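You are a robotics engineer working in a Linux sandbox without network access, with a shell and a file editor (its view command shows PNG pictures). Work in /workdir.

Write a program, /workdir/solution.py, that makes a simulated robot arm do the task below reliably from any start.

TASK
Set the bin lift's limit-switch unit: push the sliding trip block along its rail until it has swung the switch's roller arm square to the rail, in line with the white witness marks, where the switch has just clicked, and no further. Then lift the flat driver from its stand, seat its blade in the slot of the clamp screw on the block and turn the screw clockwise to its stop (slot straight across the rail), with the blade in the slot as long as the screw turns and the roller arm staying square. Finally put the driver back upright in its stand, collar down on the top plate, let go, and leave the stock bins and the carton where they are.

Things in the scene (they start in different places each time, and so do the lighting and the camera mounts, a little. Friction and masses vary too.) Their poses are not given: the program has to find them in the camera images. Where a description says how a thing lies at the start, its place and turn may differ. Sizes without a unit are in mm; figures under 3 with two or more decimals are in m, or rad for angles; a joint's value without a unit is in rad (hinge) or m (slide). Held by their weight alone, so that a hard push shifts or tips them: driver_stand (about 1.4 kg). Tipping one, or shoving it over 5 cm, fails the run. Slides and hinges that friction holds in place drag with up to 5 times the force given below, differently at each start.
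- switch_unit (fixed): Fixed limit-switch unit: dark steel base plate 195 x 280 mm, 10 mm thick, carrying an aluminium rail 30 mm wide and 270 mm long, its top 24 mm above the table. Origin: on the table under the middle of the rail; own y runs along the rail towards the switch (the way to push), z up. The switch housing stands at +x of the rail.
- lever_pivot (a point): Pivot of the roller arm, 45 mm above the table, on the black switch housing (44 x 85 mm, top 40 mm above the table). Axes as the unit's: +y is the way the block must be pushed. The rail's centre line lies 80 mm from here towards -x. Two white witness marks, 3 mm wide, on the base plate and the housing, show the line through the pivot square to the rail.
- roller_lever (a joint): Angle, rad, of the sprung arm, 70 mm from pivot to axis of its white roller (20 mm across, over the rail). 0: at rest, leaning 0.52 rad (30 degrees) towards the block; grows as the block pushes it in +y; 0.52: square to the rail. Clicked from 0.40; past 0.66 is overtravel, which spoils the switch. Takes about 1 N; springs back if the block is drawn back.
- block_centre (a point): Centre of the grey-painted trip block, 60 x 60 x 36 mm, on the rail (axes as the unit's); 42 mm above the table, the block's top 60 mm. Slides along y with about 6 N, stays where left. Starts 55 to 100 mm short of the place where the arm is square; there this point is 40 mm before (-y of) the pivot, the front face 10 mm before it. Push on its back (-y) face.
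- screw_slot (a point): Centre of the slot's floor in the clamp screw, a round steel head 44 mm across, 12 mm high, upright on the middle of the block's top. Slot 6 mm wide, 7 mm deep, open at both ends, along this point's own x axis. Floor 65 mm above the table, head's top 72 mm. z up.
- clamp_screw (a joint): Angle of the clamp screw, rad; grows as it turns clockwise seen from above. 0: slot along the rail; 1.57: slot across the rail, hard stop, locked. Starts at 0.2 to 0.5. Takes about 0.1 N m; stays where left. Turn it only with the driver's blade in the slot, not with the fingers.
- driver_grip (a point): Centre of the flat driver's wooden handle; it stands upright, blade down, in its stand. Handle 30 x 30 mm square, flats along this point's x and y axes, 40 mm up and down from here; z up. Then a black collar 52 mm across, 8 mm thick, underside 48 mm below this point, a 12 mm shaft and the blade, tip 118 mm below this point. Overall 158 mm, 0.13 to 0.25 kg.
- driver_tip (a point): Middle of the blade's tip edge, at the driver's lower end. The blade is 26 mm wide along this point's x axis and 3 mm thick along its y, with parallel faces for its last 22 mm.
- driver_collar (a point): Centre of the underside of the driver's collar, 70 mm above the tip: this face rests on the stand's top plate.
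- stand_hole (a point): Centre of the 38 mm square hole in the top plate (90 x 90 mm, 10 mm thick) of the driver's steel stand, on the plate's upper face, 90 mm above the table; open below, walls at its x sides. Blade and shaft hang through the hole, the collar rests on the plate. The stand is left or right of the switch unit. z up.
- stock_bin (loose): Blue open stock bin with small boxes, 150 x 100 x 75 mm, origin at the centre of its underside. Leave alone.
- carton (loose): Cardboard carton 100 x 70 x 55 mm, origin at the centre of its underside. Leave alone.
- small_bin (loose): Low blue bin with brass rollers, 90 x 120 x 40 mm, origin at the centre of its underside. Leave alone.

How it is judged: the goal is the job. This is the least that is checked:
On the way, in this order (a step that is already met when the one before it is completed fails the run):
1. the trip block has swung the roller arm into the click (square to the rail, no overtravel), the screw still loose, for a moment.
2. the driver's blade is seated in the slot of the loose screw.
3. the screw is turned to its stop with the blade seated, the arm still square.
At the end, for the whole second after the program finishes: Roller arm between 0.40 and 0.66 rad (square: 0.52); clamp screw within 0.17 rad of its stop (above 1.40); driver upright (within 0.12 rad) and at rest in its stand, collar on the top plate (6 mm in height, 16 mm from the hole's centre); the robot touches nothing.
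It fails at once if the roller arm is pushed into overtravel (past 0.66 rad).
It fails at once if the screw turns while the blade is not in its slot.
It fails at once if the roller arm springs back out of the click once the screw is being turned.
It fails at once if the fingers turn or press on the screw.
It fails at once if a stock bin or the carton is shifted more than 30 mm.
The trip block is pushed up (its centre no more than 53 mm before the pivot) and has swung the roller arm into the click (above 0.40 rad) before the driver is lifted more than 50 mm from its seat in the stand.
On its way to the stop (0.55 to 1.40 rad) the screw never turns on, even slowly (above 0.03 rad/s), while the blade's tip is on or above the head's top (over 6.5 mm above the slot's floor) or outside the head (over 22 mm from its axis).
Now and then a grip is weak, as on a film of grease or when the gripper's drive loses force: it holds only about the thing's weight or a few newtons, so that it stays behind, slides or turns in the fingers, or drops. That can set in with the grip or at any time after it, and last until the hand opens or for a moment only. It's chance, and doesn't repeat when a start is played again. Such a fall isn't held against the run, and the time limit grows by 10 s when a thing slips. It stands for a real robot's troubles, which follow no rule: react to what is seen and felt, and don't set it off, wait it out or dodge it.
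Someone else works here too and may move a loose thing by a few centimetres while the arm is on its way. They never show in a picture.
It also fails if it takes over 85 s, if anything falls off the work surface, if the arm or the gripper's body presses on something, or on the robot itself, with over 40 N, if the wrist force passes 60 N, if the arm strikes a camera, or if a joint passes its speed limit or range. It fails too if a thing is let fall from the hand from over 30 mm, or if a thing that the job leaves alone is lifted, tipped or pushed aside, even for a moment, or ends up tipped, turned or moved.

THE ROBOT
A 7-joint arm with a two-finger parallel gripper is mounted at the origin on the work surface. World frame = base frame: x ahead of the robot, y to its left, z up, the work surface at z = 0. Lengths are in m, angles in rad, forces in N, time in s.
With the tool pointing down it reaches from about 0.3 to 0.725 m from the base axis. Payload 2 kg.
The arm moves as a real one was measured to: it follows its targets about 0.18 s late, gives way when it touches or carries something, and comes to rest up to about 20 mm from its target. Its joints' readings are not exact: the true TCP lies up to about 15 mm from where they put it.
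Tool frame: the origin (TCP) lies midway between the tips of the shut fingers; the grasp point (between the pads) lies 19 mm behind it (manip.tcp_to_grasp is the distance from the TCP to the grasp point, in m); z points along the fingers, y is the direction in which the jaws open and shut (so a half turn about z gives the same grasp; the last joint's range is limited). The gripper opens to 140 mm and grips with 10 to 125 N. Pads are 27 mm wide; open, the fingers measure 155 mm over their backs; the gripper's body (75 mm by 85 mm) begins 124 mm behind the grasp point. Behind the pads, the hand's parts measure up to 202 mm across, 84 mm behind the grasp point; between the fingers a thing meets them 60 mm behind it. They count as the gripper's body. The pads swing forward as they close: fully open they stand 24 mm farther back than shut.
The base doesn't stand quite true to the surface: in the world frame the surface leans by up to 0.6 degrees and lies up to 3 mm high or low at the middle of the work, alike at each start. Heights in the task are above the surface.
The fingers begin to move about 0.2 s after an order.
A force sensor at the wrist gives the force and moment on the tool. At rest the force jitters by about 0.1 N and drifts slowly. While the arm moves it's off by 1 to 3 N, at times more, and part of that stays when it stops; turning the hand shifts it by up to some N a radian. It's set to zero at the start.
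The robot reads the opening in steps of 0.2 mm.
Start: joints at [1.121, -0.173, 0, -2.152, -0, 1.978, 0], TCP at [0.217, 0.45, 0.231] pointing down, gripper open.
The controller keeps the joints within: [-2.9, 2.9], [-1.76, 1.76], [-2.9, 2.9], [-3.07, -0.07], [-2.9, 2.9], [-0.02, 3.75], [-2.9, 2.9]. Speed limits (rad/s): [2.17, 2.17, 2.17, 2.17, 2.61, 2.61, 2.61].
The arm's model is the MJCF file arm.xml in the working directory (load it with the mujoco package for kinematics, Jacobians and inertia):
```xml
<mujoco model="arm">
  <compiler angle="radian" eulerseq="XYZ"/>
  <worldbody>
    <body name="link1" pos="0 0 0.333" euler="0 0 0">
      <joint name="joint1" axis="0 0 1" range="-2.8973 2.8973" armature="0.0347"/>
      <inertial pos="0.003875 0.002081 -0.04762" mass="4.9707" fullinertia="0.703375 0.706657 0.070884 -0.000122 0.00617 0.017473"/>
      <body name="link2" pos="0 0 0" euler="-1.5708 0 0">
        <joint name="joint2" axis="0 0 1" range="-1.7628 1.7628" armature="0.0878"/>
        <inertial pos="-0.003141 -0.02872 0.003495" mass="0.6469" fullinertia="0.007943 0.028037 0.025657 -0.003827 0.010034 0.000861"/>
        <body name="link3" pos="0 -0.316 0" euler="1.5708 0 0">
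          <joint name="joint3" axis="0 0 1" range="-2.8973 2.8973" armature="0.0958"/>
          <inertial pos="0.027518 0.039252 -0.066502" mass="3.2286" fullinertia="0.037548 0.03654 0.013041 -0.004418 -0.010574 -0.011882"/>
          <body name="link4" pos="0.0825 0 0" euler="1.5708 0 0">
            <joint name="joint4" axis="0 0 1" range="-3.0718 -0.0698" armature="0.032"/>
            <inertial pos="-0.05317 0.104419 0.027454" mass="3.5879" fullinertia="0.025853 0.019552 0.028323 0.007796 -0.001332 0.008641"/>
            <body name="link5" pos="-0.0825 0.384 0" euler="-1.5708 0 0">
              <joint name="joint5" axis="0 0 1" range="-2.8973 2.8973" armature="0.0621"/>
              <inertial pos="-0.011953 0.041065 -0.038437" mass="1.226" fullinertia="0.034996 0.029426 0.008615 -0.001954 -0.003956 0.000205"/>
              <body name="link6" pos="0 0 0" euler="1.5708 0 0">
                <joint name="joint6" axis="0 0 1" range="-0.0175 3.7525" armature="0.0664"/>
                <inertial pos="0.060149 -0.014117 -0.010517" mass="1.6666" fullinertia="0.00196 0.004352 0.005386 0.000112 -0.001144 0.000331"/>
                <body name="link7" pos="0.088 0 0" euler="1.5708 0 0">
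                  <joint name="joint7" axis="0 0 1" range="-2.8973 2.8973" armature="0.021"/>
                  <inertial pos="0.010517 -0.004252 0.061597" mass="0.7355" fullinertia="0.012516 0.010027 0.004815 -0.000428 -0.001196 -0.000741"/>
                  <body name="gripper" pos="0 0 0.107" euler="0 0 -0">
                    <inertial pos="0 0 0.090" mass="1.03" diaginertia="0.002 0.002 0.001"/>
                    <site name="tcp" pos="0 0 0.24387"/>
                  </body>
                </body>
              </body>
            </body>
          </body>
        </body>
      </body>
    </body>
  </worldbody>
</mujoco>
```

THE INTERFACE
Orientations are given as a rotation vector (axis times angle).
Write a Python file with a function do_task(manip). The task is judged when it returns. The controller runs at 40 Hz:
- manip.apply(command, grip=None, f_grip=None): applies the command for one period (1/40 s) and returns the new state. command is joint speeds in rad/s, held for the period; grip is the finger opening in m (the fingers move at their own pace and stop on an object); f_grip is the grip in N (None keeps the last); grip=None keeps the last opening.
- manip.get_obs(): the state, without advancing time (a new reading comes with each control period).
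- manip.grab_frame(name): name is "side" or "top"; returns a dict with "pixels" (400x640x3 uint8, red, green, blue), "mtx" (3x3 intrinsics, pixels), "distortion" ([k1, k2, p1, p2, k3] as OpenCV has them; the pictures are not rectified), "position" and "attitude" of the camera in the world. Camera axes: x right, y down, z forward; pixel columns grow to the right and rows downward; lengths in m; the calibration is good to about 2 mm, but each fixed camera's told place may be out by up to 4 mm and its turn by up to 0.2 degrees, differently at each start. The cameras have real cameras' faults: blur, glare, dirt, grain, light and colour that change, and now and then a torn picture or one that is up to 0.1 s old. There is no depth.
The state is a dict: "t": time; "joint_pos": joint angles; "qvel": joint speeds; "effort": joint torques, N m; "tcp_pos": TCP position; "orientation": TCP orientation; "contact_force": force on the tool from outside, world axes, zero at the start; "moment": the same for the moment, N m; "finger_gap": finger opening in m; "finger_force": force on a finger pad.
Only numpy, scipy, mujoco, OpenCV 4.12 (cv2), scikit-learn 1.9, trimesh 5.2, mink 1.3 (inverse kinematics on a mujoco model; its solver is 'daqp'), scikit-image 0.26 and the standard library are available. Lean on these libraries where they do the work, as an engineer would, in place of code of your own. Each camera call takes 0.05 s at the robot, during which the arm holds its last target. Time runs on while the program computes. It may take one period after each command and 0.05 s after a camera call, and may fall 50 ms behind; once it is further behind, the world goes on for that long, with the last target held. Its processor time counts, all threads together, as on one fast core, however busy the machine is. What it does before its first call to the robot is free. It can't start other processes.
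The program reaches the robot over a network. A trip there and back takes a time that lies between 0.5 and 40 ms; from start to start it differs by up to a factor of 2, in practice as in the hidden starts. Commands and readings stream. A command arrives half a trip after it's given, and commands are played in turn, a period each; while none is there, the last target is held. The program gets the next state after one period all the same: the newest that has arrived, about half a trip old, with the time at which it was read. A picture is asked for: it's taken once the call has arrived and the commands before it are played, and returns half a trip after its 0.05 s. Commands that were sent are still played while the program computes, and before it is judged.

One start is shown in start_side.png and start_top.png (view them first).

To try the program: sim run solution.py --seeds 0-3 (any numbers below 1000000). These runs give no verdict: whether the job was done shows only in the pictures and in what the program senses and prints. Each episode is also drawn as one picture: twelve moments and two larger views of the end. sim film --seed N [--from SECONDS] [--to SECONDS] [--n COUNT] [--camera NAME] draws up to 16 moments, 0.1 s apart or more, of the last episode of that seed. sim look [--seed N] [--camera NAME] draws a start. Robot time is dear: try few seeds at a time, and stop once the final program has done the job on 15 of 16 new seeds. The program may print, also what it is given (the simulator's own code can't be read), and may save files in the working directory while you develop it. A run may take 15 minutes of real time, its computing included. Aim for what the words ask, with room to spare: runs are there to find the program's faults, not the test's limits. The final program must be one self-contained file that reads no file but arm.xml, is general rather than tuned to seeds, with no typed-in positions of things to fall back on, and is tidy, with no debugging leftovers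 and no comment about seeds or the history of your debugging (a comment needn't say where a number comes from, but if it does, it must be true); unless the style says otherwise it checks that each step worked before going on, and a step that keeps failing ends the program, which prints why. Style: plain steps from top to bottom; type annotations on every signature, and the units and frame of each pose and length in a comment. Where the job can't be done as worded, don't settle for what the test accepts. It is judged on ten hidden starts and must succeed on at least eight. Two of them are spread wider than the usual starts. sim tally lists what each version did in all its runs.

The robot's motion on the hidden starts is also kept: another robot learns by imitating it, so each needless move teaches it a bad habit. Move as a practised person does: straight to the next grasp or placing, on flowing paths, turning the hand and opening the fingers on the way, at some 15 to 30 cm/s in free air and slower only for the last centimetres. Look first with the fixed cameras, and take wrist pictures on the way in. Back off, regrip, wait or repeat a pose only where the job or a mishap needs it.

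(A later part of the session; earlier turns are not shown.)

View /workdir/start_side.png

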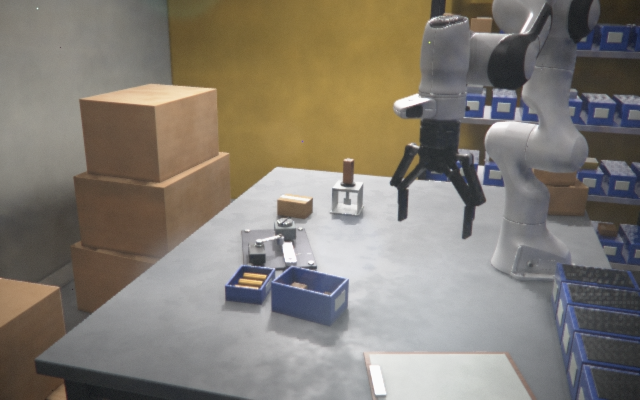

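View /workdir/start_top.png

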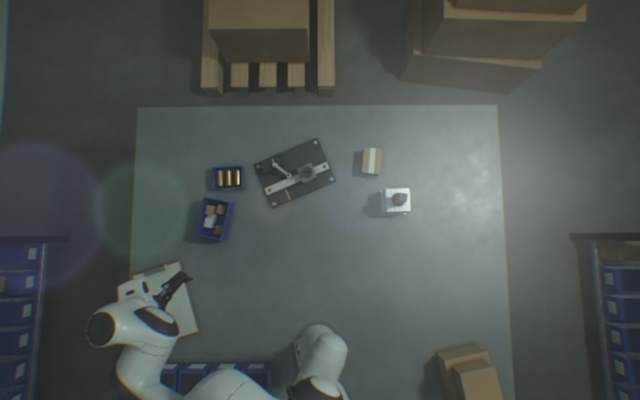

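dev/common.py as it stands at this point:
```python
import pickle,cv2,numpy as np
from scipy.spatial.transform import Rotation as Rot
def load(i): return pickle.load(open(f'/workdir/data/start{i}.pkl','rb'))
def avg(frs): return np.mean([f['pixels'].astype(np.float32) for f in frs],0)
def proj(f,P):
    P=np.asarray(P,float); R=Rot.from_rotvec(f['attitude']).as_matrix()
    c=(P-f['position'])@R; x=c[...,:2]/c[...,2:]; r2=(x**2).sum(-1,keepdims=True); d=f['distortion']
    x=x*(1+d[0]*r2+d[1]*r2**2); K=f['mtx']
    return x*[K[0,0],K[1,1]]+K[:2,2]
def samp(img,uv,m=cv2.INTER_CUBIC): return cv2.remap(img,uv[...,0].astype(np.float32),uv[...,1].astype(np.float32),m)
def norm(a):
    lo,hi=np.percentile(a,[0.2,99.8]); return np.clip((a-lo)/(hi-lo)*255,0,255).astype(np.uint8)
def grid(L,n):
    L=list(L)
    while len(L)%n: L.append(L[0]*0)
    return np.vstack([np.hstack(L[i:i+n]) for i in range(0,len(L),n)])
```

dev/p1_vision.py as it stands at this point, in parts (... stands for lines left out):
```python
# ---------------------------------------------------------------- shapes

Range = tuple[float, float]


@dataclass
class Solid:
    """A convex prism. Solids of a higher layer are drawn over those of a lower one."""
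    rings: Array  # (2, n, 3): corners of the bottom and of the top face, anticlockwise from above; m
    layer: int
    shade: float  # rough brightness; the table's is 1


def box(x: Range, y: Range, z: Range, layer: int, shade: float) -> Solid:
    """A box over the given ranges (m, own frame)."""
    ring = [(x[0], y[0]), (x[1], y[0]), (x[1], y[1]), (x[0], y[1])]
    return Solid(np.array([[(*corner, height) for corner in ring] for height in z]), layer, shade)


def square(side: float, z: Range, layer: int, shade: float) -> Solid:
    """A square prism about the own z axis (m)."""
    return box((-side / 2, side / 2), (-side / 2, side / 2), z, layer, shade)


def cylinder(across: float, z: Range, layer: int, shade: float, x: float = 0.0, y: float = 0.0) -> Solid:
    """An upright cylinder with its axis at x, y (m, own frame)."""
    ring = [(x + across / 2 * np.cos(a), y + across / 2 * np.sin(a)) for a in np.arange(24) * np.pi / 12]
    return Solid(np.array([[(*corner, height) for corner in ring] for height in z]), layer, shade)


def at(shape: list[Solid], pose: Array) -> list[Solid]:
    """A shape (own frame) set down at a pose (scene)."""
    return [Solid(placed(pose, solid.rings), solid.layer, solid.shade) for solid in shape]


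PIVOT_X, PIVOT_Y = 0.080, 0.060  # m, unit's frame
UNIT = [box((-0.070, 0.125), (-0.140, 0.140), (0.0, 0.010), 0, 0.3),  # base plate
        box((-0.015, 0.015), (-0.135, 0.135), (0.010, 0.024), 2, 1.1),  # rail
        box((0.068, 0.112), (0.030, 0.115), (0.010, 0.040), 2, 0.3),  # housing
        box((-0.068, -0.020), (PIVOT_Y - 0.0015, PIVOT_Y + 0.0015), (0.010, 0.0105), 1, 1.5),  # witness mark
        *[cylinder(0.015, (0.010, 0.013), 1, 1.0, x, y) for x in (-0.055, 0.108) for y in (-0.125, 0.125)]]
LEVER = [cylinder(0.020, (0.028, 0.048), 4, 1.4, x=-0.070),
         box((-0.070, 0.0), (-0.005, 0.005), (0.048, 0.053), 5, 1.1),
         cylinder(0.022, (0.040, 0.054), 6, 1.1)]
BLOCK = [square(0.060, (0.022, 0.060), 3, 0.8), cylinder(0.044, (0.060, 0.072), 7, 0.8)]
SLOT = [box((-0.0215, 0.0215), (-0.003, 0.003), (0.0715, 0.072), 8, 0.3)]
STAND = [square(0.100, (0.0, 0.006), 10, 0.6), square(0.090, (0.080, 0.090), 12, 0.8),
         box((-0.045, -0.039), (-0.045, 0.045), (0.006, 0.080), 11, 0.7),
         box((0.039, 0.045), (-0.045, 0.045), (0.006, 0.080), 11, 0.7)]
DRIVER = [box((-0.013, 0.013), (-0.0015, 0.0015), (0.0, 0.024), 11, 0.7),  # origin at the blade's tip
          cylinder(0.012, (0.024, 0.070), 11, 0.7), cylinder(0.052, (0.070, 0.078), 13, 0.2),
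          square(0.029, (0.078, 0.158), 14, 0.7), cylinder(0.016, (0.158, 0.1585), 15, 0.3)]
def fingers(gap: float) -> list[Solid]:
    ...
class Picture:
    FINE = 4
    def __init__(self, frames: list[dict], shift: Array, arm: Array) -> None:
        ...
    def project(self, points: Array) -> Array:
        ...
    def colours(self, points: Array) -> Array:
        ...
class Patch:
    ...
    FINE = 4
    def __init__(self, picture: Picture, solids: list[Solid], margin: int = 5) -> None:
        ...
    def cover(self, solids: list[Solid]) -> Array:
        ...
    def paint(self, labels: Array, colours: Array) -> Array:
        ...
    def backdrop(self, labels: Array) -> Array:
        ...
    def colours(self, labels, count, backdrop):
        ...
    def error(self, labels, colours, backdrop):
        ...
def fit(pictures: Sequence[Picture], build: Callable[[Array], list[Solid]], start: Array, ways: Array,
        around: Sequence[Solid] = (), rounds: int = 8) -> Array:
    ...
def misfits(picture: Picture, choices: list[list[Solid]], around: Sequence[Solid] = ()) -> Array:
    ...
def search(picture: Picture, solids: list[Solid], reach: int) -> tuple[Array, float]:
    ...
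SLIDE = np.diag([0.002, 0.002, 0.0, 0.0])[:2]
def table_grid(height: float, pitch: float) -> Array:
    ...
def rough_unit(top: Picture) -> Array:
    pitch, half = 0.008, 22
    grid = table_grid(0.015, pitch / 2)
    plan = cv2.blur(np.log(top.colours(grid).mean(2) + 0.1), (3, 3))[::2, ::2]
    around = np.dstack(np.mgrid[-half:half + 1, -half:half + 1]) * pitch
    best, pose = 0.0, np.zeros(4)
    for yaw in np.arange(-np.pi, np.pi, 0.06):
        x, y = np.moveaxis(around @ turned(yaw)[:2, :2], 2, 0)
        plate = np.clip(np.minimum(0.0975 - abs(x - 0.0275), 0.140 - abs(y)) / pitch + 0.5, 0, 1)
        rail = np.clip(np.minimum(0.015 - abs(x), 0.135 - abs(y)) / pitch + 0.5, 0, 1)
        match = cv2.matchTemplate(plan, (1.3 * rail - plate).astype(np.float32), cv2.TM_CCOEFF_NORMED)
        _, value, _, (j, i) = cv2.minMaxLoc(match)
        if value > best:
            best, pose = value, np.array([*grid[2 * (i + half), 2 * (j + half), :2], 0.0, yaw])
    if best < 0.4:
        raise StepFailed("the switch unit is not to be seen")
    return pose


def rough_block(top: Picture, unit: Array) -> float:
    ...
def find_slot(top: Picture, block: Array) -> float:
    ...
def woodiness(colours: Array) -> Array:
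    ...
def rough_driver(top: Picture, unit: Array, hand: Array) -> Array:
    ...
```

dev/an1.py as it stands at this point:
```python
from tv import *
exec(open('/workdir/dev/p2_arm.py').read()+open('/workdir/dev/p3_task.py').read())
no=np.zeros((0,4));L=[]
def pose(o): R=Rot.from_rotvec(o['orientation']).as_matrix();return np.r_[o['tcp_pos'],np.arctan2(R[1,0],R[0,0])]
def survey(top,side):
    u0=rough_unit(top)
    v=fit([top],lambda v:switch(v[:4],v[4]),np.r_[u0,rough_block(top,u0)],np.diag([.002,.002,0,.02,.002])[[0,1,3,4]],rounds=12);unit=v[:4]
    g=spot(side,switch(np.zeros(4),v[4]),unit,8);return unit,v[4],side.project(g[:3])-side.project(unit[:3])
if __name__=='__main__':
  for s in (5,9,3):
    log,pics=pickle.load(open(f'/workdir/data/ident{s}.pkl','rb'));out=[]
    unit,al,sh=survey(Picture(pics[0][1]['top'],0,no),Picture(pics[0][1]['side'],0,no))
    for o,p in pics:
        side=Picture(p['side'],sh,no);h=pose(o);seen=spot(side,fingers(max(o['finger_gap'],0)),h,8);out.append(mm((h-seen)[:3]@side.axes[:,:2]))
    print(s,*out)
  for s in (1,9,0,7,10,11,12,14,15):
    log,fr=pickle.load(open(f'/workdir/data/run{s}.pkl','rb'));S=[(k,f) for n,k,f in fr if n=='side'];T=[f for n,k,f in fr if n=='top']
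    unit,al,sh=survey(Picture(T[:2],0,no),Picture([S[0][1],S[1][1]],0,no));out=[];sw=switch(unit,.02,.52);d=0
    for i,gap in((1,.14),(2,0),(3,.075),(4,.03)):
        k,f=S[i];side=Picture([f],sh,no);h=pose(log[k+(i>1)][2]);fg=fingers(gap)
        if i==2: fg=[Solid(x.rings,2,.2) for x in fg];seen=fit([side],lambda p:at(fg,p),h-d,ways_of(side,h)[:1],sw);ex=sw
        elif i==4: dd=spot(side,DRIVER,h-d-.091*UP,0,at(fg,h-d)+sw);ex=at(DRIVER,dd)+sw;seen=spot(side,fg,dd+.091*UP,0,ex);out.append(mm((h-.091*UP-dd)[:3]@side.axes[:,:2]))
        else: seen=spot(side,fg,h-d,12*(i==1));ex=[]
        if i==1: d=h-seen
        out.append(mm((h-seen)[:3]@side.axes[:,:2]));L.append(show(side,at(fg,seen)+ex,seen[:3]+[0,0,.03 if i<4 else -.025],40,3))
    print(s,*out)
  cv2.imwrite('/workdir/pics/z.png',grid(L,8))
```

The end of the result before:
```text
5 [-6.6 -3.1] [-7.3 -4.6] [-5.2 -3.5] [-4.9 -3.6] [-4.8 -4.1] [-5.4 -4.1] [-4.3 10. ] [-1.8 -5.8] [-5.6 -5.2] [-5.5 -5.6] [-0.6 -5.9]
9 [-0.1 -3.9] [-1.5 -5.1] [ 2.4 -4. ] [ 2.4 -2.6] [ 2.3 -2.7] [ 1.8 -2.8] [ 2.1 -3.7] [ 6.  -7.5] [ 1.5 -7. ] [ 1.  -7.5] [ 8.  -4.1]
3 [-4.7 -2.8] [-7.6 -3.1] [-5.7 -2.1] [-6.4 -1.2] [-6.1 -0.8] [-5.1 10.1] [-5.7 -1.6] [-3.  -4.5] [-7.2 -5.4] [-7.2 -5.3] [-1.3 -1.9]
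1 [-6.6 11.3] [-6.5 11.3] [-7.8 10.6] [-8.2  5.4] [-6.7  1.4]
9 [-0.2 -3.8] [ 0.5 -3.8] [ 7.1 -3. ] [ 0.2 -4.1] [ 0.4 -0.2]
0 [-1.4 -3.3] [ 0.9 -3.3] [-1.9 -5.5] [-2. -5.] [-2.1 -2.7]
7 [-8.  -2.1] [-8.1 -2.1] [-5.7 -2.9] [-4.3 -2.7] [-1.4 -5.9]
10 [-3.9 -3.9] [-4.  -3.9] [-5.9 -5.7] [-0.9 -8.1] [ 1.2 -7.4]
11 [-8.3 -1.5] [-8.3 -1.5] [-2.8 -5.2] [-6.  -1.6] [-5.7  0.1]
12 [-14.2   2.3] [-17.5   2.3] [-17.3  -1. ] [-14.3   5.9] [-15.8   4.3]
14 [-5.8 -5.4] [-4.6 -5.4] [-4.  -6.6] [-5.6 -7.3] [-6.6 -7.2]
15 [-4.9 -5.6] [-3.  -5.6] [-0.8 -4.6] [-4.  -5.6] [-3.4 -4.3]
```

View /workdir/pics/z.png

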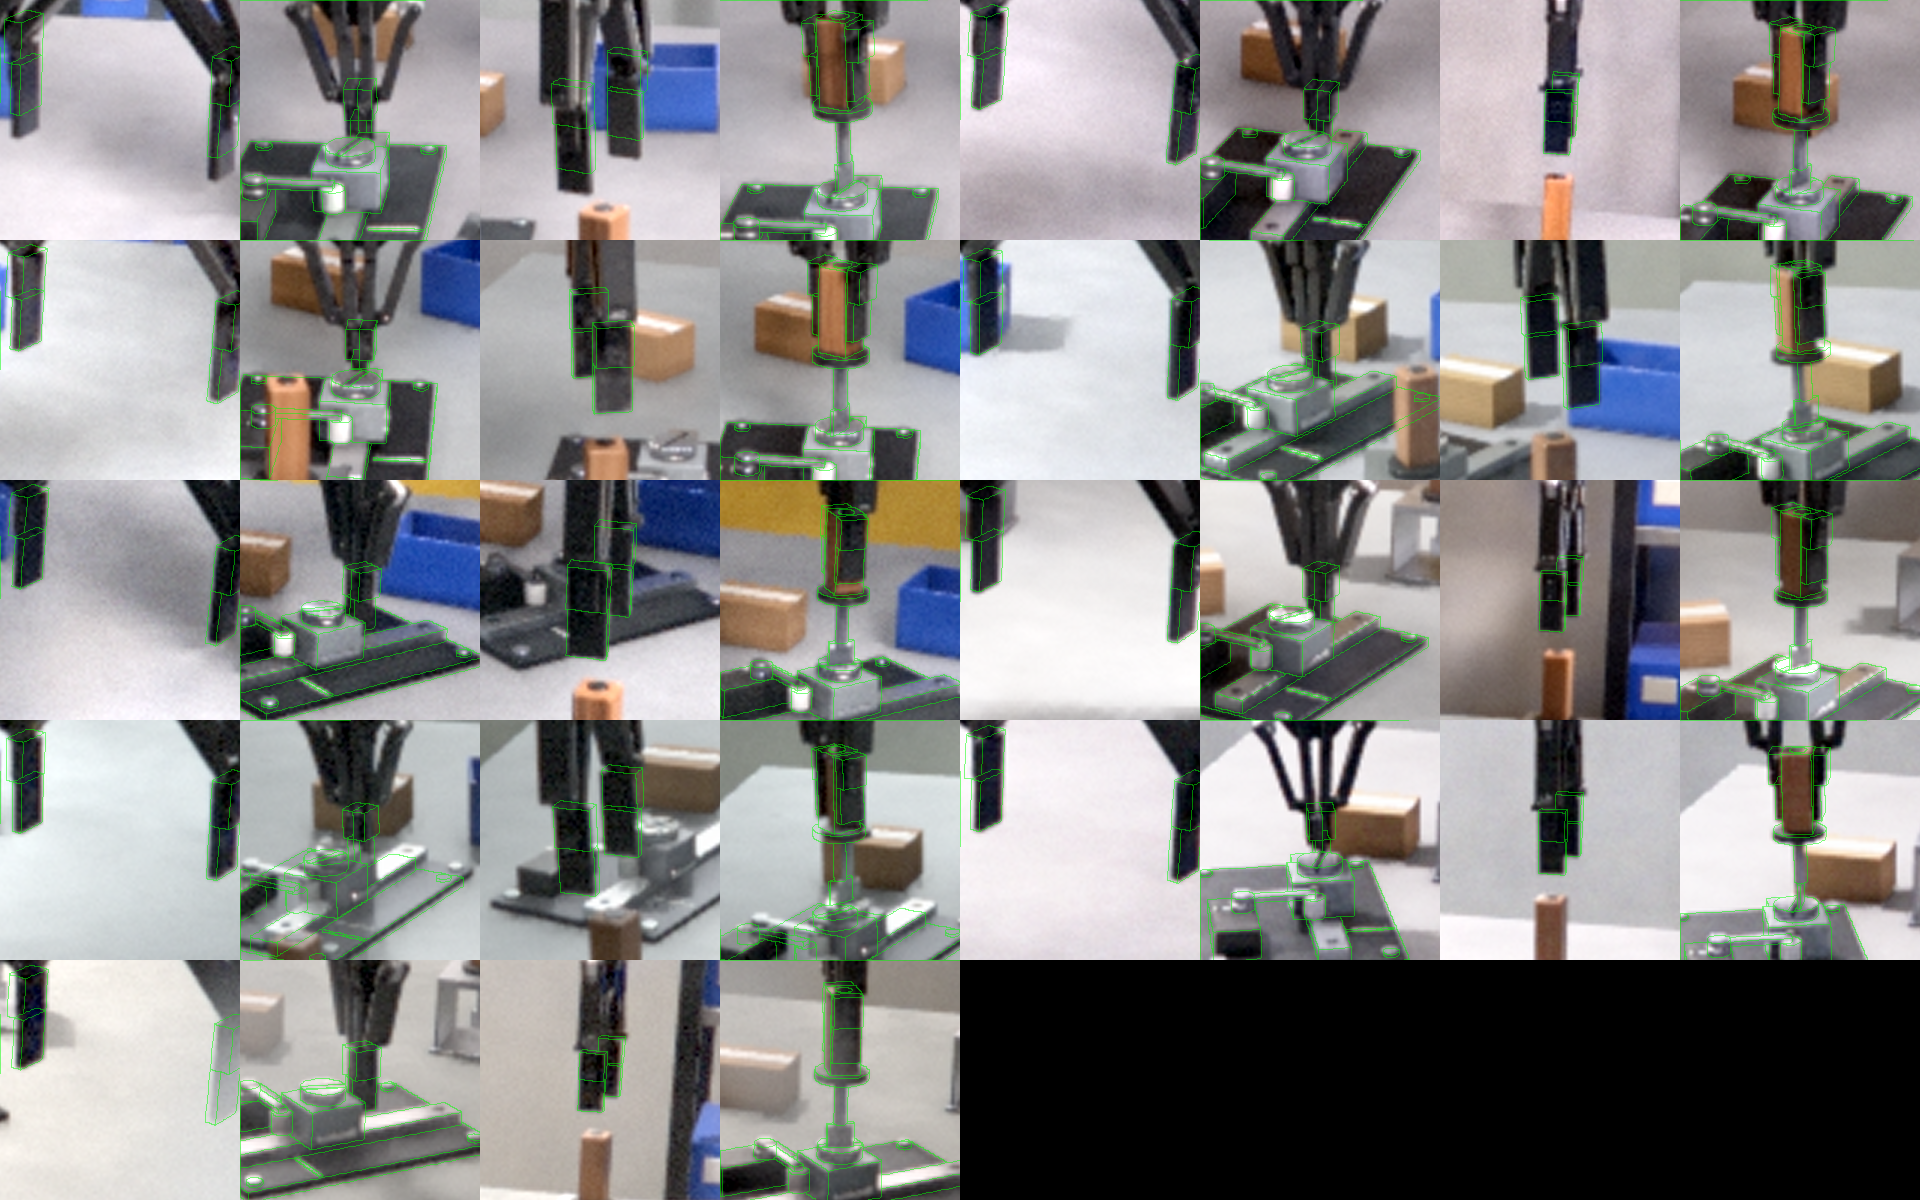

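```bash
cd /workdir; cp dev/p1_vision.py dev/p1_old.py; cat > dev/p1_vision.py <<'E'
# ---------------------------------------------------------------- shapes

Range = tuple[float, float]
BACKGROUND, IGNORED, BLACK, FACETED = range(4)  # kinds of surface; a faceted solid has a colour to each face


@dataclass
class Solid:
    """A convex prism. Solids of a higher layer are drawn over those of a lower one."""
    rings: Array  # (2, n, 3): corners of the bottom and of the top face, anticlockwise from above; m
    layer: int
    kind: int


def box(x: Range, y: Range, z: Range, layer: int, kind: int = FACETED) -> Solid:
    """A box over the given ranges (m, own frame)."""
    ring = [(x[0], y[0]), (x[1], y[0]), (x[1], y[1]), (x[0], y[1])]
    return Solid(np.array([[(*corner, height) for corner in ring] for height in z]), layer, kind)


def square(side: float, z: Range, layer: int) -> Solid:
    """A square prism about the own z axis (m)."""
    return box((-side / 2, side / 2), (-side / 2, side / 2), z, layer)


def cylinder(across: float, z: Range, layer: int, kind: int = FACETED, x: float = 0.0, y: float = 0.0) -> Solid:
    """An upright cylinder with its axis at x, y (m, own frame)."""
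    ring = [(x + across / 2 * np.cos(a), y + across / 2 * np.sin(a)) for a in np.arange(24) * np.pi / 12]
    return Solid(np.array([[(*corner, height) for corner in ring] for height in z]), layer, kind)


def at(shape: list[Solid], pose: Array) -> list[Solid]:
    """A shape (own frame) set down at a pose (scene)."""
    return [Solid(placed(pose, solid.rings), solid.layer, solid.kind) for solid in shape]


# Lengths in m, in the unit's frame.
PIVOT_X, PIVOT_Y = 0.080, 0.060
BLOCK_SET = PIVOT_Y - 0.040  # y of the block's centre with the roller arm square
HEAD_TOP, SLOT_DEPTH = 0.072, 0.007
SQUARE = 0.52  # rad, roller arm square to the rail
TIP_AT_REST = 0.020  # m above the table, blade's tip with the driver in its stand

# Shapes in m, each in its own frame. The origins of block, slot, lever and stand are on the table,
# the driver's is at the blade's tip.
UNIT = [box((-0.070, 0.125), (-0.140, 0.140), (0.0, 0.010), 0),  # base plate
        box((-0.015, 0.015), (-0.135, 0.135), (0.010, 0.024), 2),  # rail
        box((0.068, 0.112), (0.030, 0.115), (0.010, 0.040), 2),  # housing
        box((-0.068, -0.020), (PIVOT_Y - 0.0015, PIVOT_Y + 0.0015), (0.010, 0.0105), 1),  # witness mark
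        *[cylinder(0.015, (0.010, 0.013), 1, x=x, y=y) for x in (-0.055, 0.108) for y in (-0.125, 0.125)]]
LEVER = [cylinder(0.020, (0.028, 0.050), 5, x=-0.070), box((-0.070, 0.0), (-0.005, 0.005), (0.050, 0.054), 6),
         cylinder(0.022, (0.040, 0.055), 7)]
BLOCK = [square(0.060, (0.022, 0.060), 4), cylinder(0.044, (0.060, HEAD_TOP), 8)]
SLOT = [box((-0.0215, 0.0215), (-0.003, 0.003), (HEAD_TOP - 0.0005, HEAD_TOP), 9)]
STAND = [square(0.100, (0.0, 0.006), 10), square(0.090, (0.080, 0.090), 12), square(0.038, (0.0895, 0.090), 13),
         box((-0.045, -0.039), (-0.045, 0.045), (0.006, 0.080), 11),
         box((0.039, 0.045), (-0.045, 0.045), (0.006, 0.080), 11)]
DRIVER = [box((-0.013, 0.013), (-0.0015, 0.0015), (0.0, 0.024), 11), cylinder(0.011, (0.024, 0.070), 11),
          cylinder(0.051, (0.070, 0.078), 14, BLACK), square(0.028, (0.078, 0.158), 15),
          cylinder(0.016, (0.158, 0.1585), 16)]


def hand(gap: float, layer: int = 15) -> list[Solid]:
    """The finger ends at an opening (m), and the links over them; origin at the TCP, z up."""
    back = 0.0999 - np.sqrt(0.1 ** 2 - (gap / 2 - 0.0048) ** 2)  # the pads swing back as they open
    parts = [(0.013, 0.0, 0.0066, 0.0005, 0.036, layer, BLACK), (0.013, 0.0, 0.012, 0.036, 0.066, layer, BLACK),
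             (0.021, -0.012, 0.034, 0.066, 0.130, 17, IGNORED)]
    return [box((-half, half), tuple(sorted((side * (gap / 2 + inner), side * (gap / 2 + outer)))),
                (back + low, back + high), level, kind)
            for side in (-1, 1) for half, inner, outer, low, high, level, kind in parts]


def moving_parts(unit: Array, along: float, screw: float) -> list[Solid]:
    """Block, slot and roller arm (scene), for the block at y = along (m, unit's frame) and a screw angle (rad)."""
    lean = min(SQUARE, np.arcsin(np.clip((BLOCK_SET - along) / 0.070, -1, 1)))
    return (at(BLOCK, moved(unit, y=along)) + at(SLOT, moved(unit, y=along, yaw=np.pi / 2 - screw))
            + at(LEVER, moved(unit, PIVOT_X, PIVOT_Y, yaw=lean)))


# ---------------------------------------------------------------- matching shapes to pictures

class Picture:
    """A camera's picture, scaled to a mean brightness of 1, with the camera's model."""

    def __init__(self, frames: list[dict], shift: Array, arm: Array) -> None:
        """shift (pixels) corrects the camera's told pose; arm holds balls (x, y, z, radius; m) round the arm."""
        frame = frames[0]
        self.pixels = np.mean([f["pixels"] for f in frames], axis=0, dtype=np.float32)
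        self.pixels /= self.pixels[::8, ::8].mean()
        self.eye = np.asarray(frame["position"])  # m, scene
        self.axes = Rotation.from_rotvec(frame["attitude"]).as_matrix()
        self.focal = np.diag(frame["mtx"])[:2]
        self.centre = frame["mtx"][:2, 2] + shift
        self.radial = np.append(np.asarray(frame["distortion"])[[4, 1, 0]], 1.0)
        self.arm = arm

    def project(self, points: Array) -> Array:
        """Pixels of points (m, scene)."""
        seen = (points - self.eye) @ self.axes
        flat = seen[..., :2] / seen[..., 2:]
        return flat * np.polyval(self.radial, (flat ** 2).sum(-1, keepdims=True)) * self.focal + self.centre

    def colours(self, points: Array, method: int = cv2.INTER_LINEAR) -> Array:
        """Colours at a two-dimensional array of points (m, scene)."""
        return cv2.remap(self.pixels, self.project(points).astype(np.float32), None, method)

    def across(self, pose: Array) -> Array:
        """Two unit pose steps (scene) square to the line of sight to a pose: rightwards and downwards."""
        sight = pose[:3] - self.eye
        right = np.cross(sight, (0, 0, 1))
        ways = np.array([right, np.cross(sight, right)])
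        return np.c_[ways / np.linalg.norm(ways, axis=1, keepdims=True), np.zeros(2)]


class Patch:
    """The part of a picture round some solids. Drawings are compared with it, in the colours that suit it best."""
    FINE = 4  # drawn points per pixel, each way
    BLUR = 0.7  # pixels

    def __init__(self, picture: Picture, solids: list[Solid], margin: int = 6) -> None:
        self.picture = picture
        points = np.vstack([solid.rings.reshape(-1, 3) for solid in solids if solid.kind != IGNORED])
        corners = picture.project(points)
        size = np.array(picture.pixels.shape[1::-1])
        self.low = np.clip(corners.min(0).astype(int) - margin, 0, size - 8)
        high = np.clip(corners.max(0).astype(int) + margin + 2, self.low + 8, size)
        self.pixels = picture.pixels[self.low[1]:high[1], self.low[0]:high[0]]
        self.shape = self.pixels.shape[:2]
        self.index = np.arange(np.prod(self.shape)).reshape(self.shape).repeat(self.FINE, 0).repeat(self.FINE, 1)
        self.free = np.ones(self.shape, np.float32)  # 0 where the arm is in the way
        for ball in picture.arm:
            depth = (ball[:3] - picture.eye) @ picture.axes[:, 2]
            if depth < (points.mean(0) - picture.eye) @ picture.axes[:, 2]:
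                cv2.circle(self.free, np.round(picture.project(ball[:3]) - self.low).astype(int),
                           int(ball[3] / depth * picture.focal[0]), 0, -1)

    def draw(self, solids: list[Solid]) -> Array:
        """A fine picture of the solids in which each surface has a number of its own."""
        corners = self.picture.project(np.concatenate([solid.rings for solid in solids], axis=1))
        corners = np.round(((corners - self.low + 0.5) * self.FINE - 0.5) * 16).astype(np.int32)
        rings = np.split(corners, np.cumsum([solid.rings.shape[1] for solid in solids]), axis=1)
        order = [(s.layer, -np.hypot(*(s.rings[0].mean(0) - self.picture.eye)[:2]), i) for i, s in enumerate(solids)]
        drawing = np.zeros(self.index.shape, np.uint8)
        for *_, i in sorted(order):
            low, high = rings[i]
            if len(low) == 4:
                sides = [np.array([low[k], low[k - 1], high[k - 1], high[k]]) for k in range(4)]
            else:
                sides = [cv2.convexHull(np.vstack([low, high]))]
            for k, face in enumerate([*sides, high[::-1].copy()]):
                if cv2.contourArea(face, oriented=True) > 0:
                    number = FACETED + 5 * i + k if solids[i].kind == FACETED else solids[i].kind
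                    cv2.fillConvexPoly(drawing, face, number, shift=4)
        return drawing

    def paint(self, drawing: Array, colours: Array) -> Array:
        """The drawing as the camera would show it, given a colour for each number."""
        fine = np.take(colours.astype(np.float32), drawing, axis=0)
        return cv2.GaussianBlur(cv2.resize(fine, self.shape[::-1], interpolation=cv2.INTER_AREA), (5, 5), self.BLUR)

    def shares(self, drawing: Array) -> tuple[Array, Array]:
        """The numbers in a drawing, the background's first, and their share of each pixel."""
        numbers = np.flatnonzero(np.bincount(np.append(drawing, BACKGROUND)))
        rank = np.searchsorted(numbers, np.arange(256))[drawing]
        counts = np.bincount((self.index * len(numbers) + rank).ravel(), minlength=self.free.size * len(numbers))
        shares = counts.astype(np.float32).reshape(*self.shape, -1) / self.FINE ** 2
        return numbers, cv2.GaussianBlur(shares, (5, 5), self.BLUR).reshape(-1, len(numbers))

    def prepare(self, drawings: list[Array]) -> None:
        """Choose the pixels to compare, and fill in the background behind the drawings from beside them."""
        ignored = np.any([drawing == IGNORED for drawing in drawings], axis=0).astype(np.uint8)
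        self.used = (self.free * (self.paint(ignored, np.arange(2)) < 0.1))[..., None]
        clear = (self.free * (self.paint(np.max(drawings, axis=0), np.arange(256) > 0) < 0.003))[..., None]
        known = np.dstack([self.pixels * clear, clear])
        spread = cv2.GaussianBlur(known, (0, 0), 1.5) + 1e-3 * cv2.blur(known, (21, 21)) + 1e-9
        self.backdrop = np.where(clear > 0, self.pixels, spread[..., :3] / spread[..., 3:])

    def best_colours(self, drawing: Array) -> Array:
        """Red, green, blue and transparency for each number, by least squares."""
        numbers, shares = self.shares(drawing)
        pixels = self.pixels.reshape(-1, 3)
        rest = pixels - shares[:, :1] * self.backdrop.reshape(-1, 3)
        faces = shares[:, 1:] * self.used.reshape(-1, 1)
        solid = (numbers[1:] - FACETED) // 5
        alike = solid[:, None] == solid
        usual = (alike @ (faces.T @ pixels) + 1e-3) / (alike @ faces.sum(0) + 1e-3)[:, None]
        colours = np.zeros((256, 4))
        colours[:, 3] = 1
        colours[numbers[1:], :3] = np.linalg.solve(faces.T @ faces + np.eye(len(solid)), faces.T @ rest + usual)
        colours[numbers[1:], 3] = 0
        return colours

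    def error(self, drawing: Array, colours: Array) -> Array:
        """Picture less painted drawing."""
        painted = self.paint(drawing, colours)
        return (self.pixels - painted[..., :3] - painted[..., 3:] * self.backdrop) * self.used


def fit(picture: Picture, build: Callable[[Array], list[Solid]], start: Array, ways: Array,
        around: Sequence[Solid] = (), rounds: int = 8) -> Array:
    """Change values along ways (steps of under a pixel) until the solids built from them match the picture."""
    values = np.array(start, float)
    patch = Patch(picture, build(values))
    for _ in range(rounds):
        drawing = patch.draw([*build(values), *around])
        patch.prepare([drawing])
        colours = patch.best_colours(drawing)
        error = patch.error(drawing, colours)
        weight = 1 / np.sqrt(1 + (error ** 2).sum(2, keepdims=True) / 0.4 ** 2)
        before, after = (np.array([patch.error(patch.draw([*build(values + half * way), *around]), colours)
                                   for way in ways]) for half in (-0.5, 0.5))
        slope = (weight * (before - after)).reshape(len(ways), -1)
        step = np.linalg.solve(slope @ slope.T + 0.01 * np.eye(len(ways)), slope @ (weight * error).ravel())
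        values += np.clip(1.4 * step, -2, 2) @ ways
        if abs(step).max() < 0.04:
            break
    return values


def misfits(picture: Picture, choices: list[list[Solid]], around: Sequence[Solid] = ()) -> Array:
    """How badly each choice of solids (scene) matches the picture."""
    patch = Patch(picture, sum(choices, []))
    drawings = [patch.draw([*solids, *around]) for solids in choices]
    patch.prepare(drawings)
    errors = np.array([patch.error(drawing, patch.best_colours(drawing)) for drawing in drawings])
    return np.log1p((errors ** 2).sum(3) / 0.3 ** 2).sum((1, 2))


def search(picture: Picture, solids: list[Solid], reach: int) -> tuple[Array, float]:
    """The shift (pixels, within reach) at which the solids' faces explain most of the picture, and that share."""
    patch, wide = Patch(picture, solids, 3), Patch(picture, solids, 3 + reach)
    drawing = patch.draw(solids)
    patch.prepare([drawing])
    shares = patch.shares(drawing)[1].reshape(*patch.shape, -1)
    rows, columns = np.nonzero(cv2.dilate(1 - shares[..., 0], np.ones((5, 5))) * patch.used[..., 0] > 0.2)
    if len(rows) < 30:
        return np.zeros(2), 0.0
    shares = shares[rows, columns]
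    seen = np.lib.stride_tricks.sliding_window_view(wide.pixels, patch.shape, (0, 1))[..., rows, columns]
    seen = seen - seen.mean(-1, keepdims=True)
    explained = (np.tensordot(seen, shares, 1) ** 2 / (shares.sum(0) + 1)).sum((2, 3))
    _, match, _, place = cv2.minMaxLoc(explained / ((seen ** 2).sum((2, 3)) + 0.01 * len(rows)))
    return place + wide.low - patch.low, match


def spot(side: Picture, shape: list[Solid], pose: Array, reach: int, around: Sequence[Solid] = ()) -> Array:
    """The pose (scene), shifted across the line of sight by up to reach pixels to where the shape is seen."""
    ways = side.across(pose) * np.linalg.norm(pose[:3] - side.eye) / side.focal[0]
    if reach:
        cover = [Solid(s.rings, s.layer, IGNORED) for s in around if s.layer > min(s.layer for s in shape)]
        pose = pose + search(side, at(shape, pose) + cover, reach)[0] @ ways
    return fit(side, lambda p: at(shape, p), pose, 0.7 * ways, around)


# ---------------------------------------------------------------- finding things from above

ON_TABLE = np.array([(0.002, 0, 0, 0), (0, 0.002, 0, 0), (0, 0, 0, 0.03)])  # pose steps for fitting; m, rad


def table_grid(height: float, pitch: float) -> Array:
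    """Points (m, scene) at a height, over all of the table ahead that the arm can reach."""
    x, y = np.meshgrid(np.arange(0.12, 0.94, pitch), np.arange(-0.70, 0.70, pitch), indexing="ij")
    return np.dstack([x, y, np.full(x.shape, height)])


def rough_unit(top: Picture) -> Array:
    """The switch unit's pose (scene), to some 5 mm: a dark plate with a bright rail."""
    pitch, half = 0.008, 22
    grid = table_grid(0.015, pitch / 2)
    plan = cv2.blur(np.log(top.colours(grid).mean(2) + 0.1), (3, 3))[::2, ::2]
    around = np.dstack(np.mgrid[-half:half + 1, -half:half + 1]) * pitch
    best, pose = 0.0, np.zeros(4)
    for yaw in np.arange(-np.pi, np.pi, 0.06):
        x, y = np.moveaxis(around @ turned(yaw)[:2, :2], 2, 0)
        plate = np.clip(np.minimum(0.0975 - abs(x - 0.0275), 0.140 - abs(y)) / pitch + 0.5, 0, 1)
        rail = np.clip(np.minimum(0.015 - abs(x), 0.135 - abs(y)) / pitch + 0.5, 0, 1)
        match = cv2.matchTemplate(plan, (1.3 * rail - plate).astype(np.float32), cv2.TM_CCOEFF_NORMED)
        _, value, _, (j, i) = cv2.minMaxLoc(match)
        if value > best:
            best, pose = value, np.array([*grid[2 * (i + half), 2 * (j + half), :2], 0.0, yaw])
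    if best < 0.35:
        raise StepFailed("the switch unit is not to be seen")
    return pose


def find_block(top: Picture, unit: Array, screw: float, low: float, high: float) -> float:
    """y of the block's centre (m, unit's frame), looked for from low to high."""
    places = np.arange(low, high, 0.004)
    along = places[misfits(top, [moving_parts(unit, y, screw) for y in places], at(UNIT, unit)).argmin()]
    return fit(top, lambda y: moving_parts(unit, y[0], screw), [along], np.array([[0.002]]), at(UNIT, unit))[0]


def find_slot(top: Picture, block: Array) -> float:
    """The screw's angle (rad): that of the darkest groove through the head of the block at a pose (scene)."""
    angles = np.arange(-0.2, 1.9, 0.01)
    heading = block[3] + np.pi / 2 - angles
    along = np.c_[np.cos(heading), np.sin(heading), 0 * heading][:, None, None]
    points = (block[:3] + (0, 0, HEAD_TOP - 0.002) + along * np.linspace(-0.019, 0.019, 15)[:, None]
              + np.cross((0, 0, 1), along) * np.linspace(-0.008, 0.008, 17)[:, None, None])
    shade = top.colours(points.reshape(len(angles), -1, 3), cv2.INTER_LANCZOS4).mean(2)
    shade = np.log(shade.clip(0) + 0.1).reshape(points.shape[:3]).mean(2)
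    groove = (shade[:, :5] + shade[:, 12:]) / 2 - shade[:, 6:11]
    return angles[np.argmax(gaussian_filter1d(groove.max(1), 3))]


def collar_places(top: Picture, unit: Array) -> list[Array]:
    """Likely places of the stand (poses, scene), best first: dark rings on a grey ground, away from the unit."""
    pitch = 0.003
    grid = table_grid(0.095, pitch)
    plan = top.colours(grid)
    plan = np.log(plan / np.median(plan[::4, ::4], axis=(0, 1)) + 0.1)
    shade = plan.mean(2)
    grey = shade - abs(plan[..., 2] - plan[..., 0])
    rises = []
    for angle in np.arange(16) * np.pi / 8:
        collar, plate = (np.round(radius / pitch * turned(angle)[:2, 0]).astype(int) for radius in (0.0215, 0.033))
        rises.append(np.roll(grey, plate, (0, 1)) - np.roll(shade, collar, (0, 1)))
    score = np.sort(rises, axis=0)[2:9].mean(0)
    own = (grid - unit[:3]) @ turned(unit[3])
    score[(abs(own[..., 0] - 0.0275) < 0.12) & (abs(own[..., 1]) < 0.16)] = -1
    places = []
    for _ in range(5):
        j, i = cv2.minMaxLoc(score)[3]
        places.append(np.array([*grid[i, j, :2], 0.0, 0.0]))
        cv2.circle(score, (j, i), 12, -1, -1)
    return places
E
cat > dev/an1.py <<'E'
from common import *
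import time
exec(''.join(open(f'/workdir/dev/{n}.py').read() for n in('p0_head','p1_vision')))
np.set_printoptions(precision=3,suppress=True,linewidth=190)
mm=lambda x: np.round(np.asarray(x)*1e3,1)
no=np.zeros((0,4));L=[]
def show(p,solids,c,half=30,k=6):
    uv=p.project(c);g=np.stack(np.meshgrid(*[np.arange(-half*k,half*k)/k]*2),-1)+uv
    a=norm(samp(p.pixels,g)[...,::-1].clip(0)**.7).copy()
    pa=Patch(p,solids);l=samp(pa.draw(solids),(g-pa.low+.5)*4-.5,cv2.INTER_NEAREST)
    e=(l!=np.roll(l,1,0))|(l!=np.roll(l,1,1));a[e]=a[e]*.5+np.array([0,127,0])
    return a
def pose(o): R=Rot.from_rotvec(o['orientation']).as_matrix();return np.r_[o['tcp_pos'],np.arctan2(R[1,0],R[0,0])]
def tipof(o,r=.091): return o['tcp_pos']+Rot.from_rotvec(o['orientation']).apply((0,0,r))
switch=lambda u,a:at(UNIT,u)+moving_parts(u,a,.35)
def survey(top,side):
    u0=rough_unit(top);al=find_block(top,u0,.35,-.1,0)
    unit=fit(top,lambda u:switch(u,al),u0,ON_TABLE,rounds=12);al=find_block(top,unit,.35,al-.008,al+.009)
    unit=fit(top,lambda u:switch(u,al),unit,ON_TABLE)
    g=spot(side,switch(np.zeros(4),al),unit,7);b=moved(unit,y=al)
    g2=spot(side,BLOCK,b+g-unit,0,at(UNIT,g)+moving_parts(g,al,.35)[2:])
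    return unit,al,side.project(g[:3])-side.project(unit[:3]),mm(side.across(b)@(g2-b-g+unit))
if __name__=='__main__':
  for s in (5,9,3):
    log,pics=pickle.load(open(f'/workdir/data/ident{s}.pkl','rb'));out=[]
    unit,al,sh,_=survey(Picture(pics[0][1]['top'],0,no),Picture(pics[0][1]['side'],0,no))
    for o,p in pics:
        side=Picture(p['side'],sh,no);h=pose(o);seen=spot(side,hand(max(o['finger_gap'],0)),h,8);out.append(mm(side.across(h)@(h-seen)))
    print(s,*out)
  for s in (1,9,0,7,10,11,12,14,15):
    log,fr=pickle.load(open(f'/workdir/data/run{s}.pkl','rb'));S=[(k,f) for n,k,f in fr if n=='side'];T=[f for n,k,f in fr if n=='top']
    unit,al,sh,bl=survey(Picture(T[:2],0,no),Picture([S[0][1],S[1][1]],0,no));out=[];d=0
    a2=find_block(Picture([T[3]],0,no),unit,.35,0,.04);a3=find_block(Picture([T[4]],0,no),unit,1.57,0,.04);sw=switch(unit,a2);b=moved(unit,y=a2);R=turned(unit[3])
    O=[l[2] for l in log[S[4][0]:] if l[2]['moment'][2]>.09 and l[2]['qvel'][6]>.15]
    N=np.array([turned(pose(o)[3]+.1)[:2,1] for o in O]);c=np.linalg.lstsq(N,(N*[tipof(o)[:2] for o in O]).sum(1),rcond=None)[0]
    truth=np.r_[c-b[:2],np.median([tipof(o)[2] for o in O])-.065,0]
    k=next(i for i,l in enumerate(log) if -l[2]['contact_force']@R[:,1]>3.5 and l[2]['tcp_pos'][2]<.06)
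    y0=(log[k][2]['tcp_pos']-unit[:3])@R[:,1]+.0435-al;y1=max((l[2]['tcp_pos']-unit[:3])@R[:,1] for l in log[k:S[2][0]])+.0435-a2
    for i,gap in((1,.14),(2,0),(3,.075),(4,.03)):
        k,f=S[i];side=Picture([f],sh,no);o=log[k+(i>1)][2];h=pose(o);fg=hand(gap)
        if i==2: fg=hand(0,3);seen=fit(side,lambda p:at(fg,p),h-d,side.across(h)[:1]*.002,sw);ex=sw
        elif i==4: dd=spot(side,DRIVER,h-d-.091*UP,5,at(fg,h-d)+sw);ex=at(DRIVER,dd)+sw;seen=spot(side,fg,dd+.091*UP,0,ex);out+=['drv',mm(side.across(h)@(np.r_[tipof(o),0]-dd))]
        else: seen=spot(side,fg,h-d,12 if i==1 else 4);ex=[]
        if i==1: d=h-seen
        out.append(mm(side.across(h)@(h-seen)));L.append(show(side,at(fg,seen)+ex,seen[:3]+[0,0,.03 if i<4 else -.025],40,3))
    print(s,*out,'TRUE',mm(side.across(b)@truth),'rail',mm([truth[:3]@R[:,1],y0,y1]),'blk',bl,mm([a2,a3]))
  cv2.imwrite('/workdir/pics/z.png',grid(L,8))
E
python dev/an1.py
```

View /workdir/pics/z.png

```text
5 [-6.2 -3.1] [-6.5 -5.1] [-4.  -3.8] [-4.2 -3.9] [-3.4 -4.6] [-4.  -4.4] [-4.3 -4.1] [-4.2 -5.5] [-3.9 -5.2] [-3.9 -5.6] [ 0.4 -6. ]
9 [-0.1 -4.1] [-0.4 -5.4] [ 3.9 -4.8] [ 3.5 -3.4] [ 3.6 -3.6] [ 3.  -3.7] [ 2.9 -4.1] [ 3.5 -8. ] [ 3.7 -7.8] [ 3.5 -8.4] [ 9.1 -5.2]
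3 [-6.2 -2.3] [-6.4 -3.4] [-4.1 -2.9] [-4.9 -1.3] [-4.8 -1. ] [-4.8 -1.2] [-4.6 -1. ] [-4.7 -5.3] [-3.9 -5.3] [-4.3 -5.6] [-0.1 -1.9]
1 [-5.1 -4.6] [-6.2 -5. ] [-6.3 -5.6] drv [-8.4  4.9] [-4.1 -2.1] TRUE [-9.4  1. ] rail [-13.7 -14.2 -12.4] blk [-1.5 -0.2] [21.5 19.8]
9 [-0.1 -4.1] [ 1.6 -4.1] [ 7.8 -4.1] drv [ 0.1 -6.9] [2.4 6.6] TRUE [-1.1 -4.5] rail [-5.8 -6.3 -5.8] blk [-2.  -0.4] [23.3 23.2]
0 [-1.8 -3.3] [ 1.9 -3.4] [-2.8 -5.9] drv [-2.  -5.1] [-0.4 -3.6] TRUE [-3.7 -5.7] rail [-4.5 -4.5 -3.2] blk [-1.1  0.2] [21.4 22.4]
7 [-7.3 -2. ] [-5.6 -2.5] [-8.1 -3.1] drv [ 1.  -7.8] [-3.9 -5. ] TRUE [-7.1 -7.6] rail [0.6 1.1 0.1] blk [-2.2 -0.3] [23.  23.1]
10 [-4.7 -3.5] [-3.7 -3.7] [-4.6 -6.1] drv [-1.3 -8.7] [-2.1 -6. ] TRUE [-4.9 -9.6] rail [-1.1 -1.6 -0.3] blk [-1.7 -0.3] [20.8 20.5]
11 [-7.2 -1.3] [-7.1 -1.6] [-1.4 -5.6] drv [-6.1 -1.4] [-7.2  4.5] TRUE [-10.2  -2.2] rail [ 0.6 -1.7  0.3] blk [-2.   0.5] [20.8 21. ]
12 [-4.8 -3.9] [-1.3 -4.2] [-5.3 -8.8] drv [ 2.4 12.8] [-3.2  4.3] TRUE [-3.3 -5.1] rail [-7.7 -8.3 -6.6] blk [-0.9 -0.5] [21.6 21.2]
14 [-7.1 -4.5] [-2.  -5.1] [-2.4 -7.1] drv [-4.6 -6.4] [-4.5 -7.6] TRUE [-5.5 -6.7] rail [-12.1 -14.2 -12.3] blk [ 0.2 -1.5] [20.6 20.6]
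15 [-6.8 -2.5] [-5.7 -2.8] [ 0.7 -5. ] drv [-3.8 -6. ] [-4.4 -4.9] TRUE [-6.8 -6.5] rail [1.3 1.6 1.1] blk [-1.1  0.2] [21.4 21.3]
```

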